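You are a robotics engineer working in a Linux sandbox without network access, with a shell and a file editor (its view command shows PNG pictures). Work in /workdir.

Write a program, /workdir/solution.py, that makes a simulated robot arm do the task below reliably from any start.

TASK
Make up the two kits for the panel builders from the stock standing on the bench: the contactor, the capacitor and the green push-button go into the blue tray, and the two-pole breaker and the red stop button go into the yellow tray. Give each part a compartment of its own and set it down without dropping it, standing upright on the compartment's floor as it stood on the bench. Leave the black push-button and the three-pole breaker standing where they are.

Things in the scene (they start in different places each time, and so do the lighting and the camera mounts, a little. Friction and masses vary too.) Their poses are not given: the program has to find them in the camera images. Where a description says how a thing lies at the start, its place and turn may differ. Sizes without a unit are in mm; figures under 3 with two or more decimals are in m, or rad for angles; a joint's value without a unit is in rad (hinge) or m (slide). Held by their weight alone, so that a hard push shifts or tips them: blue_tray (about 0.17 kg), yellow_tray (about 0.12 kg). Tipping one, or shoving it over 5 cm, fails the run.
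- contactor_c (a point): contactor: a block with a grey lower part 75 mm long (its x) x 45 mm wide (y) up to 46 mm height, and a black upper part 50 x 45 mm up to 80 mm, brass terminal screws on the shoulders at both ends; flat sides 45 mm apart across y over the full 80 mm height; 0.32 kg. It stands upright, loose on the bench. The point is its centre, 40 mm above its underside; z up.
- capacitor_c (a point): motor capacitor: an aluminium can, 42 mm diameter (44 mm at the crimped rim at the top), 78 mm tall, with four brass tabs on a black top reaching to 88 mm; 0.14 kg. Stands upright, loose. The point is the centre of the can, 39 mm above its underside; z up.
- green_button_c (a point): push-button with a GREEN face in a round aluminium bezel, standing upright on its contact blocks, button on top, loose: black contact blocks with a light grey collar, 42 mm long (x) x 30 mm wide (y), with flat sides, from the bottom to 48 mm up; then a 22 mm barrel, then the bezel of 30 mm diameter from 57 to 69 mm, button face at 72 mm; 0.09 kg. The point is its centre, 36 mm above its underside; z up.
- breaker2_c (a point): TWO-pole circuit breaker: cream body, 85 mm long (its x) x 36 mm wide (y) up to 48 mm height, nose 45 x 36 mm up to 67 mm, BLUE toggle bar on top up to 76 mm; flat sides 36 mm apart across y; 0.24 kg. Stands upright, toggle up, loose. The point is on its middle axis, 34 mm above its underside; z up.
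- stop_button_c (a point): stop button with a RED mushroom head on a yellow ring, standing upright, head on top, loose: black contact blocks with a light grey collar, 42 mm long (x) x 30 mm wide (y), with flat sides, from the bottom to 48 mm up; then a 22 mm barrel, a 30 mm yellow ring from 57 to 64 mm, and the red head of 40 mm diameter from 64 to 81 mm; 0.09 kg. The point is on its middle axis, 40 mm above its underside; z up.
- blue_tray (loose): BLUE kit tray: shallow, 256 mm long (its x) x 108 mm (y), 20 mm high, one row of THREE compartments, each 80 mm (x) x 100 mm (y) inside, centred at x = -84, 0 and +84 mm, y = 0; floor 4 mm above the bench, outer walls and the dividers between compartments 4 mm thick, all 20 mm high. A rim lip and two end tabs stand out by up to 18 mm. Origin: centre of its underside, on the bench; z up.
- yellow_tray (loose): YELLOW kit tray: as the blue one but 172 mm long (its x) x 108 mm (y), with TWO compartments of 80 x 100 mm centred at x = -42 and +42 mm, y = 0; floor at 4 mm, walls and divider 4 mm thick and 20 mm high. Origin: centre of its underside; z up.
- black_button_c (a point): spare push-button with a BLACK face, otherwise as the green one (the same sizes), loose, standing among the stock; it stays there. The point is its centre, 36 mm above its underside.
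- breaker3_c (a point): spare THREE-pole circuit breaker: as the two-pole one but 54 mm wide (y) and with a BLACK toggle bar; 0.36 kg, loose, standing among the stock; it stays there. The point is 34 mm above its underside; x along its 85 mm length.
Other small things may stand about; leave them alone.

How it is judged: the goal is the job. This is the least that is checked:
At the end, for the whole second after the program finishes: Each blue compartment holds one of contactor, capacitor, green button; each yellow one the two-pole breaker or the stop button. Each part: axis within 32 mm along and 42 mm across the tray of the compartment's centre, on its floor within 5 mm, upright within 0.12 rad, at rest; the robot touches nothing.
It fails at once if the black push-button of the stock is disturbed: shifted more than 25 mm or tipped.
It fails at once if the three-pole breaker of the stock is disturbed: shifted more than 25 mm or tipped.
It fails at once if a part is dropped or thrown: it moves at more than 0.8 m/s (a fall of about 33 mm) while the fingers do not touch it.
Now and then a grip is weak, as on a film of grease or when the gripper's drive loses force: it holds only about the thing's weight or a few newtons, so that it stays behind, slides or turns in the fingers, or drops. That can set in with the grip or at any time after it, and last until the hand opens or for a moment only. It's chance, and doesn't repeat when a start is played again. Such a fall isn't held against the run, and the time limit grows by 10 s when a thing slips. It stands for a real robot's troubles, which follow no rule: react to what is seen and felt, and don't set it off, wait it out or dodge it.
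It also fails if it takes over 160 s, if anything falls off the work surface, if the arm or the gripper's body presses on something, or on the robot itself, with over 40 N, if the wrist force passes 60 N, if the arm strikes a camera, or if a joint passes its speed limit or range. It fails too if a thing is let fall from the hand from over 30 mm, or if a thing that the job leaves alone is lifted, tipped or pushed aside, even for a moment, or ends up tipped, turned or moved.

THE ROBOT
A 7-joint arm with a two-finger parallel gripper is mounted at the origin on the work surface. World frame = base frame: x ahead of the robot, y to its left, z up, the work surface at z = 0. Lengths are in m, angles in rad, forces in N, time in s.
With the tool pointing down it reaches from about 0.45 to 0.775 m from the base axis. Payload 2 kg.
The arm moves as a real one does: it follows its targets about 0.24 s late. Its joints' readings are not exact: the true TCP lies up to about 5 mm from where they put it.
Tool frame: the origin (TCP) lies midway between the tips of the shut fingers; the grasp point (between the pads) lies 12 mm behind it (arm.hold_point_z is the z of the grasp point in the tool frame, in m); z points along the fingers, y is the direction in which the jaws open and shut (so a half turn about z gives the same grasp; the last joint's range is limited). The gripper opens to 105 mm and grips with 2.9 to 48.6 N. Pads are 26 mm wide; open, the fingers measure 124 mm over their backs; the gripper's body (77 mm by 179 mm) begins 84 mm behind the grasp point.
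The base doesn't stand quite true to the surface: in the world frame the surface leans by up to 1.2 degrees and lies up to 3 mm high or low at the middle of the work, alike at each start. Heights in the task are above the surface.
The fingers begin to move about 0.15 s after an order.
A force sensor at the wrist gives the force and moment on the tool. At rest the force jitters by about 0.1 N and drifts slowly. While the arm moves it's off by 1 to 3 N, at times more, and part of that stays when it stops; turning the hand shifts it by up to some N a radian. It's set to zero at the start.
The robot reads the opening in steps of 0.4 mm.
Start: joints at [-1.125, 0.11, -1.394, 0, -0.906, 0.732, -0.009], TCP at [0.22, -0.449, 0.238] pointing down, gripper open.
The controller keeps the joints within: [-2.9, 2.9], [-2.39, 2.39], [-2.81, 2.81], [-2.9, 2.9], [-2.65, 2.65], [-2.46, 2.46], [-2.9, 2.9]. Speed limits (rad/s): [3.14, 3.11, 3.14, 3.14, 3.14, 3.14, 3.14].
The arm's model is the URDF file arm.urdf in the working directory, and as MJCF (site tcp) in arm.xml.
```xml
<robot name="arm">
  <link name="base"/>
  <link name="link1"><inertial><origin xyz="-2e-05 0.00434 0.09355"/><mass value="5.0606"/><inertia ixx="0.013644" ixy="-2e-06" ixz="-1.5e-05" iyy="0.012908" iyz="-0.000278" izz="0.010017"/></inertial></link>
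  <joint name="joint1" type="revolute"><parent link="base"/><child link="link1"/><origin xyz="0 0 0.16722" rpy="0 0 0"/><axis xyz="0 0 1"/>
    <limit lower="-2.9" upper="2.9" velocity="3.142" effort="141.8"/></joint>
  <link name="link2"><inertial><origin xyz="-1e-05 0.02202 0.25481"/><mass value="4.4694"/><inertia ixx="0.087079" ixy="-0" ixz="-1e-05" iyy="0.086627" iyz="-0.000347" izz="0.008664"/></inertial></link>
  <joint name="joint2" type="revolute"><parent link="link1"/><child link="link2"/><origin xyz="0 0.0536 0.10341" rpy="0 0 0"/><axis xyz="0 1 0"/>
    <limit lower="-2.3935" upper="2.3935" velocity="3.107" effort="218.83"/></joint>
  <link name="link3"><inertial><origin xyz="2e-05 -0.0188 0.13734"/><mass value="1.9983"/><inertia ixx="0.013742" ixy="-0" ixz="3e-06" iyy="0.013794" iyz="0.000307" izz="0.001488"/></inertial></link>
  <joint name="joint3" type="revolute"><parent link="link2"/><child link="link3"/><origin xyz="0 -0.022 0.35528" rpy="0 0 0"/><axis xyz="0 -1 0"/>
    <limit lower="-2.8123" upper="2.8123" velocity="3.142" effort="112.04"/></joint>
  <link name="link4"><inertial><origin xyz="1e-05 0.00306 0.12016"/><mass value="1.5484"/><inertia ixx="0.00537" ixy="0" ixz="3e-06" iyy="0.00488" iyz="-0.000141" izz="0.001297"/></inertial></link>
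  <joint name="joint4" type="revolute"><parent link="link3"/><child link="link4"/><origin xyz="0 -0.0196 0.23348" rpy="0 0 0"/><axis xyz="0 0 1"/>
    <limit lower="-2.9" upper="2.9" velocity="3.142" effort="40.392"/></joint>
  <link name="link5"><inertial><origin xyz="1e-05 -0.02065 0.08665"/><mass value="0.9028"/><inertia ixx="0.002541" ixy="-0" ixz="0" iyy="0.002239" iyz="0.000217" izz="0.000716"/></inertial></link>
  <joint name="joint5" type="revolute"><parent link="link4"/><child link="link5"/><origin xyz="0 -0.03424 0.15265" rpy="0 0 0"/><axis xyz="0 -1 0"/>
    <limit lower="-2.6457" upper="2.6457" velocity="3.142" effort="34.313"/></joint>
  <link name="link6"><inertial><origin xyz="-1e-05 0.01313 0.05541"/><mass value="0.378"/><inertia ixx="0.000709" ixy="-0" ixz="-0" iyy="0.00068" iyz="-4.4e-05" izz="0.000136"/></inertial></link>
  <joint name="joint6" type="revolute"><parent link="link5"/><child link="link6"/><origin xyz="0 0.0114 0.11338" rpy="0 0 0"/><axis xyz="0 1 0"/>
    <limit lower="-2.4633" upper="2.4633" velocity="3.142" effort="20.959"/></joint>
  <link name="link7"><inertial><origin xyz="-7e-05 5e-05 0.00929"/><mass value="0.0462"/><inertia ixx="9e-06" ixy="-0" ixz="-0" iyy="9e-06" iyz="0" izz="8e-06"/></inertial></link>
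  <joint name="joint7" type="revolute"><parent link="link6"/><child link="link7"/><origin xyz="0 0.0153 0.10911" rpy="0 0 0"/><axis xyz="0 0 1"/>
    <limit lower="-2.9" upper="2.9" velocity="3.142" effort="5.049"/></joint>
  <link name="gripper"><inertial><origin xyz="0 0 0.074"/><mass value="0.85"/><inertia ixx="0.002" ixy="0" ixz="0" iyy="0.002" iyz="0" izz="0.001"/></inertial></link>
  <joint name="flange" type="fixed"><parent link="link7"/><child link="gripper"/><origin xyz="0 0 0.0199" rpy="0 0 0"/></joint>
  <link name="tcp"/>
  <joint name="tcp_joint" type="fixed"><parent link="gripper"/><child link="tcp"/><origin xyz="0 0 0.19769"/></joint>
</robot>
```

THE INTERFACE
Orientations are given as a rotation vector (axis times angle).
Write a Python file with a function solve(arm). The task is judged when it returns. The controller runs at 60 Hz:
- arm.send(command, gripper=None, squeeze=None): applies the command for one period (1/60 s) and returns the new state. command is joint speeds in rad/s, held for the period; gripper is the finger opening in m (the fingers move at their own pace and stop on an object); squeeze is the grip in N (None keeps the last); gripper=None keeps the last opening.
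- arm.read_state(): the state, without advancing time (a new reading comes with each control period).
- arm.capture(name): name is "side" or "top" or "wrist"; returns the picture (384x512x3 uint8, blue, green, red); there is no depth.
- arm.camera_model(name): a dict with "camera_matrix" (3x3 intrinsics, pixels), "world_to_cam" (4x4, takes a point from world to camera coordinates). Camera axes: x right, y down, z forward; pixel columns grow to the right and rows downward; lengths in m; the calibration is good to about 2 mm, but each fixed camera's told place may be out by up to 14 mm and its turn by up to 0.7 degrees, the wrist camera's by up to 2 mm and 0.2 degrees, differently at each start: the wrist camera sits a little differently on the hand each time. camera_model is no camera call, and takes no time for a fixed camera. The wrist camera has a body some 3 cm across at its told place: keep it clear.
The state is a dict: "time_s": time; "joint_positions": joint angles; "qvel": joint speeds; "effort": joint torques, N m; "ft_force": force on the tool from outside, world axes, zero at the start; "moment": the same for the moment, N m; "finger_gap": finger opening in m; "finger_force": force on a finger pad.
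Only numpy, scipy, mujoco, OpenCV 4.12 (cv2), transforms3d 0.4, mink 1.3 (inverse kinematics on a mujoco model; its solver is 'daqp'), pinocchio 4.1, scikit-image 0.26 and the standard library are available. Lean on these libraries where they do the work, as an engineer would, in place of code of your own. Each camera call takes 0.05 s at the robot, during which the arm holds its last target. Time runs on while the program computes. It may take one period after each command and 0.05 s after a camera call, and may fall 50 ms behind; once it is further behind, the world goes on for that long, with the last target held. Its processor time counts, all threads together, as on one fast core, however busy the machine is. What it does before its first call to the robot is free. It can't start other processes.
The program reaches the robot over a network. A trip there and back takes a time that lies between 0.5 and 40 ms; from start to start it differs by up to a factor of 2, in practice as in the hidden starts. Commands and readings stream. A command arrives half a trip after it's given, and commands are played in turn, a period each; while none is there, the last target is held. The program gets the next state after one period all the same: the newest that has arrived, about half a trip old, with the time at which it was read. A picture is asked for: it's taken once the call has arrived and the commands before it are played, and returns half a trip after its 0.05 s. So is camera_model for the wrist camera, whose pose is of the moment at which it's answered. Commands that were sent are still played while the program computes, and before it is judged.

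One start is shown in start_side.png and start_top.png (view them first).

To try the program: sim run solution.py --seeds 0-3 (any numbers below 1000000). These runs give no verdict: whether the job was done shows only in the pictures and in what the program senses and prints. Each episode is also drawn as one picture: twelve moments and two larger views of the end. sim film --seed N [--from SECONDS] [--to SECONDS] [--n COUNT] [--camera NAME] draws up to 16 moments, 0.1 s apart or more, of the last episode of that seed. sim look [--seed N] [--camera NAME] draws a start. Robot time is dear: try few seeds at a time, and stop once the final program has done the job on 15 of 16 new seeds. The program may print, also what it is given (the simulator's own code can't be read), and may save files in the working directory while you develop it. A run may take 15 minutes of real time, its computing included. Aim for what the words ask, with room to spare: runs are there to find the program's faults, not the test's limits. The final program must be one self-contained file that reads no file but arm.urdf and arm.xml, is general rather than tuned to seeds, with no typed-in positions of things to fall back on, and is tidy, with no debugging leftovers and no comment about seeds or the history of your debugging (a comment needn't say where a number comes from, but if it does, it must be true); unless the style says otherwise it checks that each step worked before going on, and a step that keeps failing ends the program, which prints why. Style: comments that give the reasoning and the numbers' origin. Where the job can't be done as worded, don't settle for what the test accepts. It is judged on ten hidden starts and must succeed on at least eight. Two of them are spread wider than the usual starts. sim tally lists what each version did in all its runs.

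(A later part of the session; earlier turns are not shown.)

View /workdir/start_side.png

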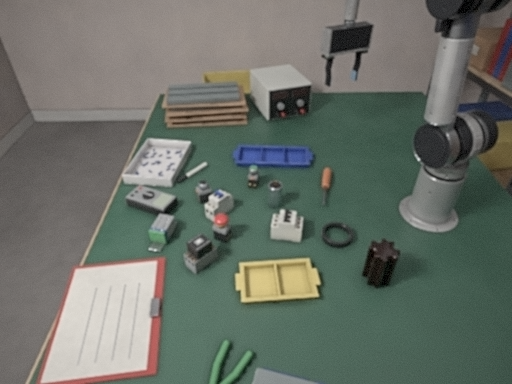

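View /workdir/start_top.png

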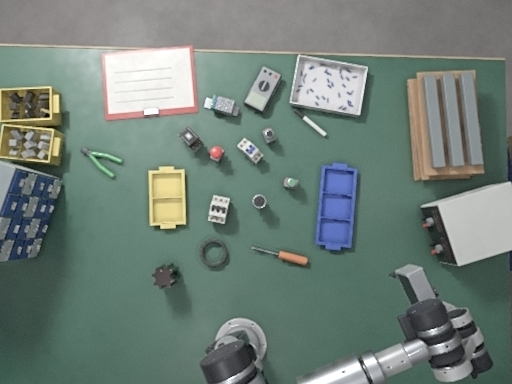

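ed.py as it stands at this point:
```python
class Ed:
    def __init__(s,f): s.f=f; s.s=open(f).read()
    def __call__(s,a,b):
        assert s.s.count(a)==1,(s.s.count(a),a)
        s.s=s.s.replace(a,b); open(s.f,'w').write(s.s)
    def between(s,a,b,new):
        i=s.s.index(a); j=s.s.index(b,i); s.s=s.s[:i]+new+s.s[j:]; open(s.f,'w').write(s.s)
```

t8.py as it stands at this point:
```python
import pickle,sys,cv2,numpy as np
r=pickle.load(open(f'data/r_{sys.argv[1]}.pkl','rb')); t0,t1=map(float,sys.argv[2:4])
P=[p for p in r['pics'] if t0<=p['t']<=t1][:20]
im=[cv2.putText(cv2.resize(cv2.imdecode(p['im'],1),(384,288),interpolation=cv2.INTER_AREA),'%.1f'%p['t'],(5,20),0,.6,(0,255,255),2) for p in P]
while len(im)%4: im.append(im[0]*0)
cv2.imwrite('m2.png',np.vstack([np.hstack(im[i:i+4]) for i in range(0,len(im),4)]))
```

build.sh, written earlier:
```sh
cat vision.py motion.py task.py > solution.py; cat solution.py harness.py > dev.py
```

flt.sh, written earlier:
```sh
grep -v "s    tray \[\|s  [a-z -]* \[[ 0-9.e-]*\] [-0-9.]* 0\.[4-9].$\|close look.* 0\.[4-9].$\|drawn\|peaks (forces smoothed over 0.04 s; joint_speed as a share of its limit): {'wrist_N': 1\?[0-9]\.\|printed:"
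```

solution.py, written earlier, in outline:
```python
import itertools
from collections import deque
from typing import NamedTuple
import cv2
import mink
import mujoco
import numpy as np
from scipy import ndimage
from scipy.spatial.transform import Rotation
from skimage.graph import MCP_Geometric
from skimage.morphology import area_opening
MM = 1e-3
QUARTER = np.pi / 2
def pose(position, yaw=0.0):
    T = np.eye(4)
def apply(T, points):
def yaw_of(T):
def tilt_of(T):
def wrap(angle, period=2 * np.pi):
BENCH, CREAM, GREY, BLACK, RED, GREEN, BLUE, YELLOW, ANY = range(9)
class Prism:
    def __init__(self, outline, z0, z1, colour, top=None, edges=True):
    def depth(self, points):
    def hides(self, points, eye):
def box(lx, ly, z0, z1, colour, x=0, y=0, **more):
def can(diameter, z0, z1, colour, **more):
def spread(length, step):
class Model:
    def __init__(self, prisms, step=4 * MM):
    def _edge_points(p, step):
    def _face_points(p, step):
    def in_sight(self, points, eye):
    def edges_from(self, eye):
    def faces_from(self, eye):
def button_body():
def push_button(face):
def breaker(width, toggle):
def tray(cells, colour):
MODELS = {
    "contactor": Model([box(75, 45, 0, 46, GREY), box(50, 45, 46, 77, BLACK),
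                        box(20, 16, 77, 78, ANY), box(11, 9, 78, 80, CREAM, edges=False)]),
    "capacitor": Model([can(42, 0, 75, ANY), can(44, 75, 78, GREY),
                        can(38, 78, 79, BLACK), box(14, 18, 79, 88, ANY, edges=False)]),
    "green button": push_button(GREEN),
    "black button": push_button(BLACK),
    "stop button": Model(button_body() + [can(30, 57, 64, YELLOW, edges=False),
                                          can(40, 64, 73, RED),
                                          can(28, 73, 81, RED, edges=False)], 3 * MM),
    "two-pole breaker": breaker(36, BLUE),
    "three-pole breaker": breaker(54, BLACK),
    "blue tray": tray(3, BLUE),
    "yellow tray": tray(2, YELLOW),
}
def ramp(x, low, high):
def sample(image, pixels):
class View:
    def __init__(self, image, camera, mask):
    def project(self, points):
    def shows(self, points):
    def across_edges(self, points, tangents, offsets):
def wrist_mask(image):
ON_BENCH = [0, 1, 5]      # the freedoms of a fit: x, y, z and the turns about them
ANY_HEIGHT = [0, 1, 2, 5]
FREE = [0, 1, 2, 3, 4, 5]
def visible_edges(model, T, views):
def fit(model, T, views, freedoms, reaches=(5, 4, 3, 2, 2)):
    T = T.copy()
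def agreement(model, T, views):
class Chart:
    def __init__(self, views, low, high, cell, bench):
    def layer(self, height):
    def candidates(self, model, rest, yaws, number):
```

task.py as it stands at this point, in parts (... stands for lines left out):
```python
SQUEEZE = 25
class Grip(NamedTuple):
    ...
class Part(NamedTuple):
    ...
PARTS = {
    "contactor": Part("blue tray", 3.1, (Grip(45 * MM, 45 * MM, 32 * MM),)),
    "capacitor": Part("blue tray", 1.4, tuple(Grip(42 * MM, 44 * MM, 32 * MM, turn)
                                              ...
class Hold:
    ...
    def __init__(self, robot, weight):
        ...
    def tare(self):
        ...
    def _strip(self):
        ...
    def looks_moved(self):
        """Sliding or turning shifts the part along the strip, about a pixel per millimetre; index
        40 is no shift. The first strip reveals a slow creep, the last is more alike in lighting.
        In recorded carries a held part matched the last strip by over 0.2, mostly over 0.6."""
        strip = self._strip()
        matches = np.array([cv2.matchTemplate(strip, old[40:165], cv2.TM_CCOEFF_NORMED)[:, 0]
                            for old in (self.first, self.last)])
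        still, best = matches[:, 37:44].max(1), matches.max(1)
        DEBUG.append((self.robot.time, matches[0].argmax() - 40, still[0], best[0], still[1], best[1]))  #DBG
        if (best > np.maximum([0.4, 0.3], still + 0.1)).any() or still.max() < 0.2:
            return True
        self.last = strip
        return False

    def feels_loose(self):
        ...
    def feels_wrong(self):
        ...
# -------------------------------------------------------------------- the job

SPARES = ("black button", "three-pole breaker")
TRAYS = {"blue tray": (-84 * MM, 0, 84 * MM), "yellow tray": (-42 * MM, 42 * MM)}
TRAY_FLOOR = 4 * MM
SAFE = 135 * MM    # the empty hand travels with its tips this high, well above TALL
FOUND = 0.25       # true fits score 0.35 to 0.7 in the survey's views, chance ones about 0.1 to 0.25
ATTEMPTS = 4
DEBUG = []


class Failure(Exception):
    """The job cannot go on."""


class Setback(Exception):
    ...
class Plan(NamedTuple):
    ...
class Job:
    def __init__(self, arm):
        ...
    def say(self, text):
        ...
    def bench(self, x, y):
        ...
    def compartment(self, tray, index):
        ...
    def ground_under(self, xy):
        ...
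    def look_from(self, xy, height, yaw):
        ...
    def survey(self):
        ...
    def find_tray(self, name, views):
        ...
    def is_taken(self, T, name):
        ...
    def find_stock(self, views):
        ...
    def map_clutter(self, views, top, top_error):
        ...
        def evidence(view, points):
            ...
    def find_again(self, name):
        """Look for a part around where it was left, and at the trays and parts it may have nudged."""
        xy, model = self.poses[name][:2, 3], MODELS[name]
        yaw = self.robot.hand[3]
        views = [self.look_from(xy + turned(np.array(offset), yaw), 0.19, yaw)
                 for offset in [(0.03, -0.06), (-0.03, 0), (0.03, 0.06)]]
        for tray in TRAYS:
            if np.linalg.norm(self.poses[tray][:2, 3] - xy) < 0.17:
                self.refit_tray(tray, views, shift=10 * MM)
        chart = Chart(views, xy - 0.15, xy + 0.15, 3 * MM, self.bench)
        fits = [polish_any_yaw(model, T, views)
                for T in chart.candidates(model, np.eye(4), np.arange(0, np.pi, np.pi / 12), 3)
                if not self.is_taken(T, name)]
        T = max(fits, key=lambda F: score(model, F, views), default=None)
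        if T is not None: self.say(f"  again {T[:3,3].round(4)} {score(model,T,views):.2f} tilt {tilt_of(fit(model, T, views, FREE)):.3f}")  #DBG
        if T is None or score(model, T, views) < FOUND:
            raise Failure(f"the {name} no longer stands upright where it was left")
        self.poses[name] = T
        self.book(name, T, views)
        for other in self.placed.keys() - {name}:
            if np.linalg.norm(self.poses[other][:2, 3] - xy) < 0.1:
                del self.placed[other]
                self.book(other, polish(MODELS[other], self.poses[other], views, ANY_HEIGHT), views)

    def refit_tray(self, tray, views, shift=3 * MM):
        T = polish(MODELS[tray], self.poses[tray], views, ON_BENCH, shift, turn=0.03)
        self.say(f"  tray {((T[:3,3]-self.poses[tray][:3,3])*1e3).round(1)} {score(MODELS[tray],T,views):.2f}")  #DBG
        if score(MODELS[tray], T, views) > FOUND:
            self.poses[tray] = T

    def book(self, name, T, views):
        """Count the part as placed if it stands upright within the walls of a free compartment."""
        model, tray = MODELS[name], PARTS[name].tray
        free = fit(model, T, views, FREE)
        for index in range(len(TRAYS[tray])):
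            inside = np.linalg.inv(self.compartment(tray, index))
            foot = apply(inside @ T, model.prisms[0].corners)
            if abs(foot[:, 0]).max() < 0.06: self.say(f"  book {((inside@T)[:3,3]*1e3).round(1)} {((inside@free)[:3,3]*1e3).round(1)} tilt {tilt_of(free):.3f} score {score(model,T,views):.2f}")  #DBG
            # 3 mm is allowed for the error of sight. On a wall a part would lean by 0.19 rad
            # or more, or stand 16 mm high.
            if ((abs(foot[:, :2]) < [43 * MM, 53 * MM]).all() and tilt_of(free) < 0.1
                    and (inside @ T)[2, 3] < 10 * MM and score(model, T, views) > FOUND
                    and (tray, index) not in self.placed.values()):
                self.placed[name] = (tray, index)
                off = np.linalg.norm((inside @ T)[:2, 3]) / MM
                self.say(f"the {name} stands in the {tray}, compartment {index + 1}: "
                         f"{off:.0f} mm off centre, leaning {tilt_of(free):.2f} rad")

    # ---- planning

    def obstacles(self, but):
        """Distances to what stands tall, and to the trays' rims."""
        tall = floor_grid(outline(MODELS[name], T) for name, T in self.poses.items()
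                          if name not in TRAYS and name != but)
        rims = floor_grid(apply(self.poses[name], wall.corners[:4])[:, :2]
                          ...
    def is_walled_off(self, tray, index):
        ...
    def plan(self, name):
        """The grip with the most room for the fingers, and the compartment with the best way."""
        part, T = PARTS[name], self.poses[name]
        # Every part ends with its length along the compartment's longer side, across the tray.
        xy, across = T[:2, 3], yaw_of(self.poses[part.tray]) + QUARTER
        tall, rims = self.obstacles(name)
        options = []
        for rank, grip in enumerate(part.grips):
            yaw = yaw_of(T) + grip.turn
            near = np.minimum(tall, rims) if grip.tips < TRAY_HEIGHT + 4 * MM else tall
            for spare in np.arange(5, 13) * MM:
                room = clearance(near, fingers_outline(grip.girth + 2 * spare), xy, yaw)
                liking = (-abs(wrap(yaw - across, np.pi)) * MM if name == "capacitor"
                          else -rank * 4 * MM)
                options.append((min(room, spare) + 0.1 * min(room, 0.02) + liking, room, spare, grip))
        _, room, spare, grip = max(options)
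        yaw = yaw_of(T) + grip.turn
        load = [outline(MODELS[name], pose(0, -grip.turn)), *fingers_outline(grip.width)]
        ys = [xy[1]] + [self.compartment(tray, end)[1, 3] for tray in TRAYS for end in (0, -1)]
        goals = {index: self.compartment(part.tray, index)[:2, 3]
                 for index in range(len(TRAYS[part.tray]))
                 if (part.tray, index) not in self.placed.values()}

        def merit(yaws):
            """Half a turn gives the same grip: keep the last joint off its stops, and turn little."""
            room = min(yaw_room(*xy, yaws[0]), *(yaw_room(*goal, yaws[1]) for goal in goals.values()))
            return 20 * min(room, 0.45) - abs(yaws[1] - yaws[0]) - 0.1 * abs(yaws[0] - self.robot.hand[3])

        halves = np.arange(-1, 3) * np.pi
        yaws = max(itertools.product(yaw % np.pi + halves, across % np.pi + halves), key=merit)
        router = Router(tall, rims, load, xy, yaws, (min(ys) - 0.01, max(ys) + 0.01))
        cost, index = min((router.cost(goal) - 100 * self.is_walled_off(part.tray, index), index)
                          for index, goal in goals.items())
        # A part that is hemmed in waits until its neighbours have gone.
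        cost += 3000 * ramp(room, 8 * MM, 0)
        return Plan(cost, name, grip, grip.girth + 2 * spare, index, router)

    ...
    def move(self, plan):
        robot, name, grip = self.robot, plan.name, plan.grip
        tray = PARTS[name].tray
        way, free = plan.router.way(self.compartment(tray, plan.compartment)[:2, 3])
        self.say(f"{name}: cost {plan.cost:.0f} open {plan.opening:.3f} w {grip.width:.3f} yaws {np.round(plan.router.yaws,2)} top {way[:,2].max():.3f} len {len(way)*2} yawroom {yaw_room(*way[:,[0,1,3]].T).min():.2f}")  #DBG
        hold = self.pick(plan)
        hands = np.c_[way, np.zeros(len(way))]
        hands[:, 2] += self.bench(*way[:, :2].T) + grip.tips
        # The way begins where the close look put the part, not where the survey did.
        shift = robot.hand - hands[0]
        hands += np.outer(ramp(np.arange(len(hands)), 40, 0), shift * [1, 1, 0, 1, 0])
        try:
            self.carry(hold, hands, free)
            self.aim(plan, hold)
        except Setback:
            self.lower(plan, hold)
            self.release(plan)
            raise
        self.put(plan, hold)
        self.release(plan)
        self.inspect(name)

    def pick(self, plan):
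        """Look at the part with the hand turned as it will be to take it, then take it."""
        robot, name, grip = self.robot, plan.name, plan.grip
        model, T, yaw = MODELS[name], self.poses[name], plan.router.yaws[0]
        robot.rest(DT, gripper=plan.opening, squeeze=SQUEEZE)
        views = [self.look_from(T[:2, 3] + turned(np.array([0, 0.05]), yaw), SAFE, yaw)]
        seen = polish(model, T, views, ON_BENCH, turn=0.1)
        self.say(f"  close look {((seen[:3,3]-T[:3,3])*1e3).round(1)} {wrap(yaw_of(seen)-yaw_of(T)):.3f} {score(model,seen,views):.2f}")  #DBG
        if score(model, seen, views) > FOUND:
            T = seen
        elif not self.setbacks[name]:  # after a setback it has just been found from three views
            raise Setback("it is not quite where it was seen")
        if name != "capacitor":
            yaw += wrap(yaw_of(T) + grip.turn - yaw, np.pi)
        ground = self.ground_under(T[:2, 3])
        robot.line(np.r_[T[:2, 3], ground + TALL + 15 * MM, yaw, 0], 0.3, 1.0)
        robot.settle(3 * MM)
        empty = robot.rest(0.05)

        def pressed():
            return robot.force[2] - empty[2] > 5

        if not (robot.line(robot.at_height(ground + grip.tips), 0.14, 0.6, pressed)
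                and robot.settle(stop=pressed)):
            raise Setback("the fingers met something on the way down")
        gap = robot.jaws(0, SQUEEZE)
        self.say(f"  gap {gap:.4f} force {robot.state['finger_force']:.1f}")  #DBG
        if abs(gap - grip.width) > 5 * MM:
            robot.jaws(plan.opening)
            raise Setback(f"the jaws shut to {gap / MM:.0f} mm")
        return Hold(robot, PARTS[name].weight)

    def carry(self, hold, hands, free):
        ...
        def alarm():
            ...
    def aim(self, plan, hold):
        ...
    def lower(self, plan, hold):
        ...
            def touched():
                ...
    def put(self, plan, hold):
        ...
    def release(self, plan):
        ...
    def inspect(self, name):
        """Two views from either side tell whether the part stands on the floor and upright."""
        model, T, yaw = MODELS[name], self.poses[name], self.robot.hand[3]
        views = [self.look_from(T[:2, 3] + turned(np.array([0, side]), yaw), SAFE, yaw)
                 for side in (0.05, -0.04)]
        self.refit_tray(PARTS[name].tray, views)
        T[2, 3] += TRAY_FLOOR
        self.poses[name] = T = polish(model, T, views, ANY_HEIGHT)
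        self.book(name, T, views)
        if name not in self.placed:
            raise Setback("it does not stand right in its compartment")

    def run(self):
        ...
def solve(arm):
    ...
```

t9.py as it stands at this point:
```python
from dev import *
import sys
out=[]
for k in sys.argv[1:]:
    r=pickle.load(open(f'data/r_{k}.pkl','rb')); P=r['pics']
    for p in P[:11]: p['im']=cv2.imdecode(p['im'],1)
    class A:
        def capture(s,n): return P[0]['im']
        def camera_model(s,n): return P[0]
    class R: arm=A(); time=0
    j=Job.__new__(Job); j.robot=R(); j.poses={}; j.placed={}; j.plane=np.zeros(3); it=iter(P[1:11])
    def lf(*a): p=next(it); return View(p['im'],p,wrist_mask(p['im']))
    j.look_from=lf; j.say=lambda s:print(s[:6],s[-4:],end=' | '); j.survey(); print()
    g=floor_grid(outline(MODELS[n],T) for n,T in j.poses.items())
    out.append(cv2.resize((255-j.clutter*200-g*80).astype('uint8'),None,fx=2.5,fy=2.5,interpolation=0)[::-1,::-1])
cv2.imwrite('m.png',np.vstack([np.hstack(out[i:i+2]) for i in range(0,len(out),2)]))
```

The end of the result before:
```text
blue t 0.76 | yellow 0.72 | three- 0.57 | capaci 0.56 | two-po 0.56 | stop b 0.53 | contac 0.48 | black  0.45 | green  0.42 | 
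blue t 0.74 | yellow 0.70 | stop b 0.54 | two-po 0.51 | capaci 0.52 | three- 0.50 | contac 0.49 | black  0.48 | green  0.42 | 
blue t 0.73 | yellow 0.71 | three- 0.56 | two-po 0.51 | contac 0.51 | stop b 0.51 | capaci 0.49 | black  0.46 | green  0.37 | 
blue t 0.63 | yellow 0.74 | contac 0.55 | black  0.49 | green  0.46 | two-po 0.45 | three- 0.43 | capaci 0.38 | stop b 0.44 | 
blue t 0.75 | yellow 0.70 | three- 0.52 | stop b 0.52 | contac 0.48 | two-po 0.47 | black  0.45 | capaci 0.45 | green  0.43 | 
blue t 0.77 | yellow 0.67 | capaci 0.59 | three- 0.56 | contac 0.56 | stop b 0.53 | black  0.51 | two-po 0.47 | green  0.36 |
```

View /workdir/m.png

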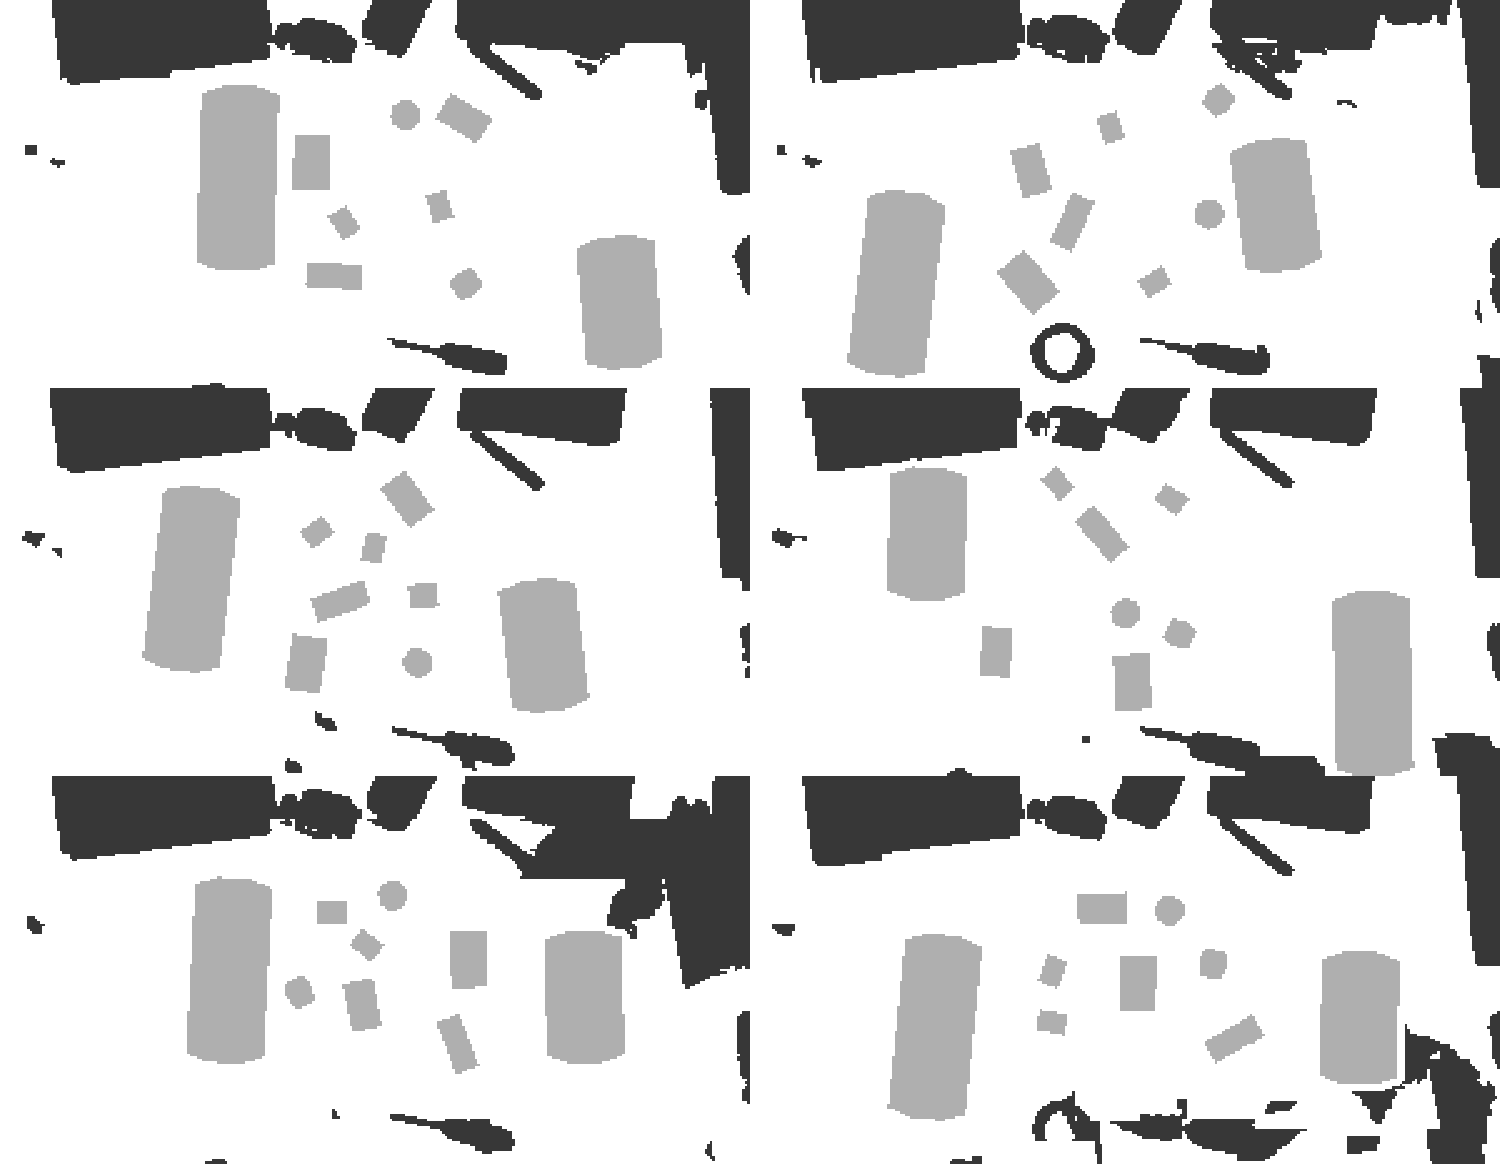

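```bash
cd /workdir; python - <<'E'
from ed import Ed
t=Ed('task.py')
t("def evidence(view, points):\n            clear = view.mask.copy()","def evidence(view, points, lit=1):\n            clear = view.mask.copy()")
t("cv2.erode(clear * view.colours[..., BENCH], np","cv2.erode(clear * lit * view.colours[..., BENCH], np")
t("        top_seen, top_free = evidence(top, ground - [*top_error, 0])\n","""        # From that far, glossy black things take on the bench's hue, and only their darkness tells.
        grey = cv2.GaussianBlur(cv2.cvtColor(top.image, cv2.COLOR_BGR2GRAY), (0, 0), 1)
        top_seen, top_free = evidence(top, ground - [*top_error, 0],
                                      grey > 0.8 * cv2.medianBlur(grey, 41))
""")
E
sh build.sh; python t9.py 56875 817eb f705c 03db5 8a2c0 cd04d >/dev/null; sim run dev_inject.py --seeds 105-107 | sh flt.sh | grep -v "book\| gap 0.0... force"
```

View /workdir/m.png

```text
seed 105: ran (116.95 s, 8.09 s of it while the program computed)
      12.4 s  green button: cost 60 open 0.054 w 0.030 yaws [3.11 1.58] top 0.032 len 190 yawroom 0.92
      21.6 s    alarm at 12/95 df [0.82 0.84 0.73] gap 0.0298 ff 25.0 [20.86  0.    0.86  0.86  0.86  0.86]
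      22.7 INJECT 57/95 free False dur 9.0
      23.1 s    alarm at 43/95 df [ 0.27 -0.08  0.74] gap 0.0313 ff 0.1 [22.43  0.    0.27  0.27  0.48  0.48]
      24.4 s    down 19.0 f 10.1 gap 0.0313 ff 4.7
      24.8 s  the green button: it slipped on the way
      28.5 s    again [ 0.6439  0.1937 -0.0035] 0.54 tilt 0.041
      28.5 s  green button: cost 50 open 0.054 w 0.030 yaws [1.43 1.59] top 0.032 len 108 yawroom 0.90
      34.8 s    alarm at 13/54 df [-0.23  1.01 -0.3 ] gap 0.0298 ff 25.0 [34.23  0.    0.84  0.84  0.93  0.93]
      38.6 s    down 7.0 f 9.4 gap 0.0298 ff 25.0
      41.4 s  the green button stands in the blue tray, compartment 3: 2 mm off centre, leaning 0.03 rad
      41.4 s  two-pole breaker: cost 70 open 0.060 w 0.036 yaws [1.7  1.59] top 0.032 len 188 yawroom 1.68
      48.7 INJECT 90/94 free False dur 0.12
      49.1 s    alarm at 82/94 df [ 0.29 -0.6   4.12] gap 0.0361 ff 24.9 [48.38  0.    0.82  0.82  0.93  0.93]
      50.4 s    down 32.9 f 5.4 gap 0.0361 ff 24.9
      50.9 s  the two-pole breaker: it slipped on the way
      54.5 s    again [ 0.6367 -0.3565  0.0091] 0.45 tilt 0.021
      54.5 s  the two-pole breaker stands in the yellow tray, compartment 2: 4 mm off centre, leaning 0.02 rad
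      54.5 s  contactor: cost 79 open 0.069 w 0.045 yaws [3.15 4.72] top 0.032 len 260 yawroom 1.65
      62.1 INJECT 85/130 free False dur 9.0
      62.5 s    alarm at 71/130 df [ 0.06 -1.66  3.34] gap 0.0464 ff 0.0 [61.67  0.    0.68  0.68  0.64  0.64]
      65.0 s    down -4.2 f 0.4 gap 0.0464 ff 0.2
      65.4 s  the contactor: it slipped on the way
      68.9 s    again [5.558e-01 1.912e-01 3.000e-04] 0.57 tilt 0.011
      68.9 s  contactor: cost 53 open 0.069 w 0.045 yaws [4.71 4.72] top 0.032 len 104 yawroom 1.66
      78.2 s    down 4.2 f 14.4 gap 0.0449 ff 25.0
      81.0 s  the contactor stands in the blue tray, compartment 2: 3 mm off centre, leaning 0.02 rad
      81.0 s  capacitor: cost 78 open 0.068 w 0.042 yaws [4.82 4.72] top 0.032 len 314 yawroom 1.29
      92.1 s    down 3.2 f 15.8 gap 0.0412 ff 25.0
      94.8 s  the capacitor stands in the blue tray, compartment 1: 3 mm off centre, leaning 0.01 rad
      94.8 s  stop button: cost 105 open 0.064 w 0.030 yaws [5.51 4.76] top 0.032 len 548 yawroom 0.35
     100.7 s    alarm at 14/274 df [ 0.33 -0.83  0.21] gap 0.0298 ff 24.6 [99.9  0.   0.9  0.9  0.9  0.9]
     102.5 s    alarm at 87/274 df [-0.07  0.47  0.47] gap 0.0298 ff 24.6 [102.12   0.     0.8    0.8    0.88   0.88]
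     108.8 s    down 7.4 f 11.4 gap 0.0298 ff 24.6
     111.9 s  the stop button stands in the yellow tray, compartment 1: 3 mm off centre, leaning 0.01 rad
     111.9 s  both kits are made up
    spare black button [-0.6 -0.4] -0.002
    spare three-pole breaker [ 0.2 -0.4] -0.0
    log 05f33
    strip min still 0.01 shifted [[34.83, -2.0, 0.52, 0.52, 0.66, 0.66], [35.15, -2.0, 0.55, 0.55, 0.92, 0.92], [35.8, -2.0, 0.41, 0.41, 0.58, 0.58], [36.36, -2.0, 0.51, 0.51, 0.56, 0.56], [49.09, 12.0, 0.01, 0.28, 0.02, 0.24]]
seed 106: ran (112.19 s, 8.78 s of it while the program computed)
      13.2 s  stop button: cost 73 open 0.064 w 0.030 yaws [2.63 1.49] top 0.032 len 308 yawroom 0.62
      23.2 INJECT 80/154 free True dur 0.12
      23.5 s    alarm at 66/154 df [ 0.48 -0.22  0.37] gap 0.0302 ff 24.5 [23.04  0.    0.9   0.9   0.9   0.9 ]
      28.3 s    down 6.5 f 16.8 gap 0.0302 ff 24.2
      31.1 s  the stop button stands in the yellow tray, compartment 1: 1 mm off centre, leaning 0.03 rad
      31.1 s  contactor: cost 78 open 0.069 w 0.045 yaws [1.5  1.56] top 0.032 len 300 yawroom 1.48
      36.7 INJECT 22/150 free True dur 0.3
      37.1 s    alarm at 15/150 df [-0.25 -0.86  3.88] gap 0.0464 ff 0.2 [36.32  0.    0.97  0.97  0.97  0.97]
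      37.6 s    down 15.1 f 12.2 gap 0.0453 ff 24.8
      38.0 s  the contactor: it slipped on the way
      41.3 s    again [ 0.4337 -0.1197  0.0021] 0.58 tilt 0.008
      41.3 s  contactor: cost 75 open 0.069 w 0.045 yaws [1.48 1.56] top 0.032 len 276 yawroom 1.50
      51.5 s    down 5.0 f 15.8 gap 0.0449 ff 25.0
      54.2 s  the contactor stands in the blue tray, compartment 1: 2 mm off centre, leaning 0.02 rad
      54.2 s  green button: cost 114 open 0.054 w 0.030 yaws [1.65 1.56] top 0.032 len 630 yawroom 1.09
      68.0 s    down 5.0 f 12.7 gap 0.0298 ff 25.0
      70.8 s  the green button stands in the blue tray, compartment 2: 1 mm off centre, leaning 0.00 rad
      70.8 s  two-pole breaker: cost 112 open 0.060 w 0.036 yaws [1.53 1.48] top 0.032 len 508 yawroom 0.51
      80.3 INJECT 243/254 free False dur 9.0
      80.7 s    alarm at 240/254 df [-0.56  1.01  3.44] gap 0.0375 ff 0.0 [80.26  0.    0.82  0.82  0.89  0.89]
      84.1 s    down -4.2 f 0.1 gap 0.0375 ff 0.0
      84.6 s  the two-pole breaker: it slipped on the way
      88.0 s    again [0.3674 0.3361 0.0106] 0.29 tilt 0.052
      88.0 s  the two-pole breaker stands in the yellow tray, compartment 2: 4 mm off centre, leaning 0.05 rad
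      88.0 s  the stop button stands in the yellow tray, compartment 1: 1 mm off centre, leaning 0.01 rad
      88.0 s  capacitor: cost 160 open 0.068 w 0.042 yaws [2.77 1.57] top 0.032 len 776 yawroom 1.80
      90.6 s    close look [ 0.8 -0.5 -0. ] -0.031 0.34
      95.8 s    alarm at 84/388 df [-0.61 -1.21  0.03] gap 0.0412 ff 25.0 [95.28  0.    0.68  0.68  0.86  0.86]
     104.1 s    down 6.0 f 10.4 gap 0.0412 ff 25.0
     107.0 s  the capacitor stands in the blue tray, compartment 3: 2 mm off centre, leaning 0.01 rad
     107.0 s  both kits are made up
    spare black button [-0.2  0.9] 0.003
    spare three-pole breaker [ 0.4 -0.2] 0.0
    log a073a
    strip min still 0.36 shifted [[23.53, -3.0, 0.51, 0.51, 0.47, 0.47], [23.97, -3.0, 0.51, 0.51, 0.94, 0.94], [24.62, -3.0, 0.44, 0.44, 0.77, 0.77], [25.27, -2.0, 0.4, 0.4, 0.62, 0.62], [26.01, -3.0, 0.36, 0.36, 0.61, 0.61]]
seed 107: ran (115.02 s, 8.76 s of it while the program computed)
      12.7 s  green button: cost 130 open 0.054 w 0.030 yaws [4.58 4.79] top 0.032 len 402 yawroom 1.31
      25.1 INJECT 178/201 free False dur 0.12
      25.5 s    alarm at 173/201 df [-0.34  1.72  0.61] gap 0.0294 ff 25.0 [24.75  0.    0.75  0.75  0.53  0.53]
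      26.0 s    alarm at 175/201 df [-0.01 -0.76  3.57] gap 0.0294 ff 25.0 [ 25.67 -21.     0.23   0.26   0.97   0.97]
      28.0 s    down 27.7 f 15.2 gap 0.0294 ff 25.1
      28.4 s  the green button: it slipped on the way
      31.8 s    again [ 0.5384  0.2293 -0.0017] 0.48 tilt 0.038
      31.8 s  the green button stands in the blue tray, compartment 2: 16 mm off centre, leaning 0.04 rad
      31.8 s  two-pole breaker: cost 112 open 0.060 w 0.036 yaws [0.94 1.72] top 0.032 len 538 yawroom 0.64
      43.1 INJECT 265/269 free False dur 0.12
      43.5 s    alarm at 261/269 df [ 0.93 -0.53  2.57] gap 0.0361 ff 24.8 [43.06  0.    0.76  0.76  0.91  0.91]
      44.7 s    down 32.4 f 6.2 gap 0.0361 ff 24.9
      45.1 s  the two-pole breaker: it slipped on the way
      48.5 s    again [ 0.4706 -0.4442  0.0072] 0.48 tilt 0.017
      48.5 s  the two-pole breaker stands in the yellow tray, compartment 2: 3 mm off centre, leaning 0.02 rad
      48.5 s  capacitor: cost 94 open 0.068 w 0.042 yaws [1.59 1.66] top 0.032 len 416 yawroom 0.90
      55.9 INJECT 90/208 free True dur 9.0
      56.2 s    alarm at 83/208 df [-0.82  0.11  0.24] gap 0.0427 ff 0.0 [55.72  0.    0.94  0.94  0.82  0.82]
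      57.8 s    down -4.0 f 0.7 gap 0.0427 ff 0.1
      58.2 s  the capacitor: it slipped on the way
      61.7 s    again [ 0.5276  0.0333 -0.0023] 0.59 tilt 0.008
      61.7 s  capacitor: cost 70 open 0.068 w 0.042 yaws [1.65 1.66] top 0.032 len 244 yawroom 0.94
      72.0 s    down 2.7 f 19.7 gap 0.0412 ff 25.0
      74.8 s  the capacitor stands in the blue tray, compartment 1: 1 mm off centre, leaning 0.01 rad
      74.8 s  stop button: cost 135 open 0.064 w 0.030 yaws [2.3  1.74] top 0.032 len 786 yawroom 1.54
      80.8 s    alarm at 9/393 df [-0.68  0.   -0.36] gap 0.0298 ff 25.0 [80.04  0.    0.9   0.9   0.9   0.9 ]
      81.5 s    alarm at 11/393 df [0.17 0.02 0.09] gap 0.0298 ff 25.0 [80.96  0.    0.71  0.71  0.92  0.92]
      82.0 s    alarm at 11/393 df [ 0.3  -0.14  0.28] gap 0.0298 ff 25.0 [81.47  0.    0.66  0.66  0.89  0.89]
      91.2 s    down 6.5 f 14.1 gap 0.0298 ff 25.0
      94.0 s  the stop button stands in the yellow tray, compartment 1: 2 mm off centre, leaning 0.02 rad
      94.0 s  contactor: cost 125 open 0.069 w 0.045 yaws [1.87 1.66] top 0.032 len 520 yawroom 1.03
     106.8 s    down 3.5 f 13.6 gap 0.0449 ff 25.0
     109.8 s  the contactor stands in the blue tray, compartment 3: 1 mm off centre, leaning 0.01 rad
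     109.8 s  both kits are made up
    spare black button [-0.5 -0.7] 0.014
    spare three-pole breaker [-0.5 -0.4] -0.001
    log 8bb92
    strip min still 0.08 shifted [[25.52, -21.0, 0.24, 0.28, 0.24, 0.24], [25.67, -21.0, 0.23, 0.26, 0.97, 0.97], [26.0, -21.0, 0.23, 0.27, 0.98, 0.98], [43.49, -5.0, 0.08, 0.19, 0.0, 0.22]]
3 run
```

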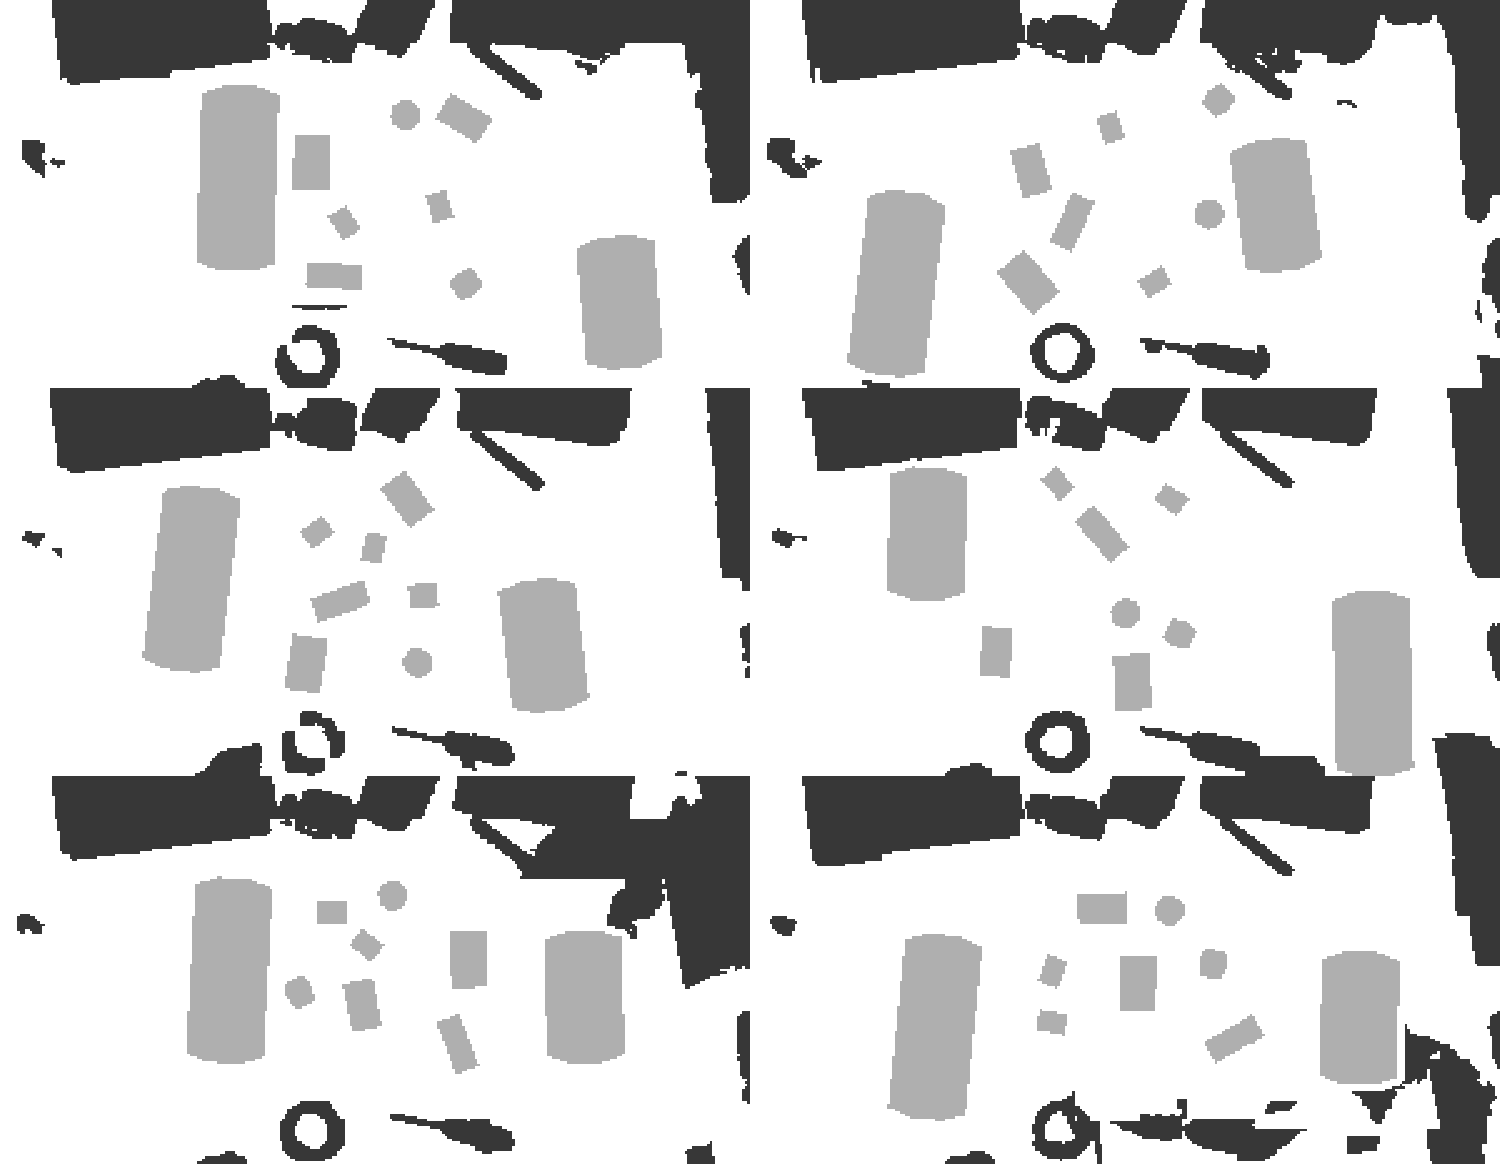

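```bash
cd /workdir; python t8.py a073a 80 88.5
```

View /workdir/m2.png

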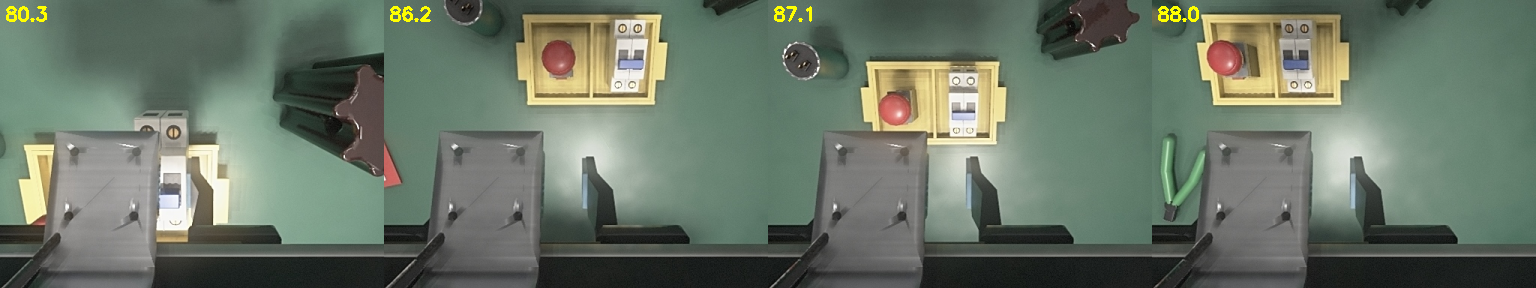

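```bash
cd /workdir; python - <<'E'
from ed import Ed
v=Ed('vision.py')
v.s+='''

def stance(model, T, views):
    """The pose with all six freedoms, from an upright fit T. A leaning part still gives a passable
    upright fit, so fits are also started leaning each way; those have to be clearly better."""
    pivot = pose([0, 0, 0.7 * model.height])
    best = fit(model, T, views, FREE)
    to_beat = score(model, best, views) + 0.03
    for axis, angle in itertools.product("xy", (-0.4, -0.2, 0.2, 0.4)):
        lean = np.eye(4)
        lean[:3, :3] = Rotation.from_euler(axis, angle).as_matrix()
        F = fit(model, T @ pivot @ lean @ np.linalg.inv(pivot), views, FREE, (7, 5, 4, 3, 3, 2, 2))
        if score(model, F, views) > to_beat:
            best, to_beat = F, score(model, F, views)
    return best
'''
v("FREE = [0","FREE = [0")
t=Ed('task.py')
t("or still.max() < 0.2:","or still.max() < 0.3:")
t("In recorded carries a held part matched the last strip by over 0.2, mostly over 0.6.","In recorded carries a held part nearly always matched one by over 0.4, a slipped one\n        mostly by under 0.3.")
t.between("        T = max(fits, key","        for other in self.placed.keys()",'''        if fits:
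            self.book(name, max(fits, key=lambda F: score(model, F, views)), views)
        if not fits or score(model, self.poses[name], views) < FOUND:
            raise Failure(f"the {name} no longer stands near where it was left; it may have tipped")
''')
t.between("    def book(self","    # ---- planning",'''    def book(self, name, T, views):
        """Note the part's pose, from an upright fit T, and count the part as placed if it stands
        upright on the floor of a free compartment, within the walls."""
        model, tray = MODELS[name], PARTS[name].tray
        found = stance(model, T, views)
        upright = tilt_of(found) < LEANING
        self.poses[name] = T = T if upright else found
        self.say(f"  book {T[:3,3].round(4)} dz {1e3*(T[2,3]-self.ground_under(T[:2,3])):.1f} tilt {tilt_of(found):.3f} score {score(model,T,views):.2f}")  #DBG
        for index in range(len(TRAYS[tray])):
            inside = np.linalg.inv(self.compartment(tray, index)) @ T
            foot = apply(inside, model.prisms[0].corners)
            # 3 mm is allowed for the error of sight; on top of the walls it would be 16 mm high.
            if (upright and (abs(foot[:, :2]) < [43 * MM, 53 * MM]).all() and inside[2, 3] < 8 * MM
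                    and score(model, T, views) > FOUND and (tray, index) not in self.placed.values()):
                self.placed[name] = (tray, index)
                self.say(f"the {name} stands in the {tray}, compartment {index + 1}: "
                         f"{np.linalg.norm(inside[:2, 3]) / MM:.0f} mm off centre, "
                         f"leaning {tilt_of(found):.2f} rad")

''')
t("ATTEMPTS = 4\n","LEANING = 0.09     # rad: upright parts measure up to 0.04; one end on a wall gives 16 / 85 or more\nATTEMPTS = 4\n")
t("""        self.poses[name] = T = polish(model, T, views, ANY_HEIGHT)
        self.book(name, T, views)
""","""        self.book(name, polish(model, T, views, ANY_HEIGHT), views)
""")
t("""        ground = self.ground_under(T[:2, 3])
        robot.line(np.r_[T[:2, 3], ground + TALL + 15 * MM, yaw, 0], 0.3, 1.0)
""","""        # The bench's plane is a better height than one part's fit, unless a slip has left the part
        # on a rim. Then the hand is pitched as the part leans, so that it hangs upright afterwards.
        ground = self.ground_under(T[:2, 3])
        if tilt_of(T) < LEANING and T[2, 3] < ground + 8 * MM:
            T = pose([*T[:2, 3], ground])
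        tips = apply(T, np.array([0, 0, grip.tips]))
        pitch = -np.arcsin(T[:2, 2] @ [np.cos(yaw), np.sin(yaw)])
        robot.line(np.r_[tips[:2], T[2, 3] + TALL + 15 * MM, yaw, pitch], 0.3, 1.0)
""")
t("robot.at_height(ground + grip.tips), 0.14","robot.at_height(tips[2]), 0.14")
t("""        _, room, spare, grip = max(options)
        yaw = yaw_of(T) + grip.turn
""","""        _, room, spare, grip = max(options)
        yaw = yaw_of(T) + grip.turn
        # The top of a part that leans towards a finger needs the jaws that much wider.
        spare += abs(T[:2, 2] @ [-np.sin(yaw), np.cos(yaw)]) * (MODELS[name].height - grip.tips)
""")
t("grip.girth + 2 * spare, index","min(grip.girth + 2 * spare, 0.1), index")
t("        hands += np.outer(ramp(np.arange(len(hands)), 40, 0), shift * [1, 1, 0, 1, 0])","        hands += np.outer(ramp(np.arange(len(hands)), min(40, len(hands) - 1), 0),\n                          shift * [1, 1, 0, 1, 0])")
E
sh build.sh
cat > t10.py <<'E'
from solution import *
import pickle,time
print(hand_pose(np.array([0,0,0,0.,-.2]))[:3,2])
for k,n,t0,t1 in [('a073a','two-pole breaker',86,88.5),('a073a','stop button',86,88.5),('05f33','two-pole breaker',52,55),('8bb92','green button',29,32),('8bb92','two-pole breaker',46,49),('a073a','capacitor',105,107.1),('8bb92','contactor',108,110)]:
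    r=pickle.load(open(f'data/r_{k}.pkl','rb')); V=[]
    for p in r['pics']:
        if t0<=p['t']<=t1 and 'world_to_cam' in p: im=cv2.imdecode(p['im'],1); V.append(View(im,p,wrist_mask(im)))
    m=MODELS[n]; T=polish(m,r['poses'][n],V,ANY_HEIGHT); t=time.time(); F=stance(m,T,V)
    print(k,n,len(V),T[:3,3].round(4),round(score(m,T,V),2),F[:3,3].round(4),round(tilt_of(F),3),round(score(m,F,V),2),round(time.time()-t,2))
E
python t10.py
```

```text
[-1.98669331e-01 -1.20023540e-16 -9.80066578e-01]
a073a two-pole breaker 3 [0.3675 0.3364 0.0129] 0.29 [0.3671 0.3218 0.0077] 0.201 0.43 0.17
a073a stop button 3 [ 0.4516  0.3259 -0.0008] 0.41 [ 0.456   0.326  -0.0021] 0.06 0.53 0.21
05f33 two-pole breaker 3 [ 0.6367 -0.3552  0.009 ] 0.44 [ 0.6381 -0.3567  0.0089] 0.022 0.43 0.16
8bb92 green button 3 [ 0.5391  0.2299 -0.0007] 0.46 [ 0.5398  0.2275 -0.0007] 0.049 0.45 0.29
8bb92 two-pole breaker 3 [ 0.4706 -0.4442  0.007 ] 0.48 [ 0.4714 -0.4443  0.0069] 0.015 0.48 0.15
a073a capacitor 2 [ 0.5881 -0.3908  0.0085] 0.57 [ 0.5887 -0.3913  0.0079] 0.014 0.56 0.13
8bb92 contactor 2 [0.6221 0.2541 0.0026] 0.64 [0.6222 0.2535 0.0029] 0.009 0.64 0.13
```

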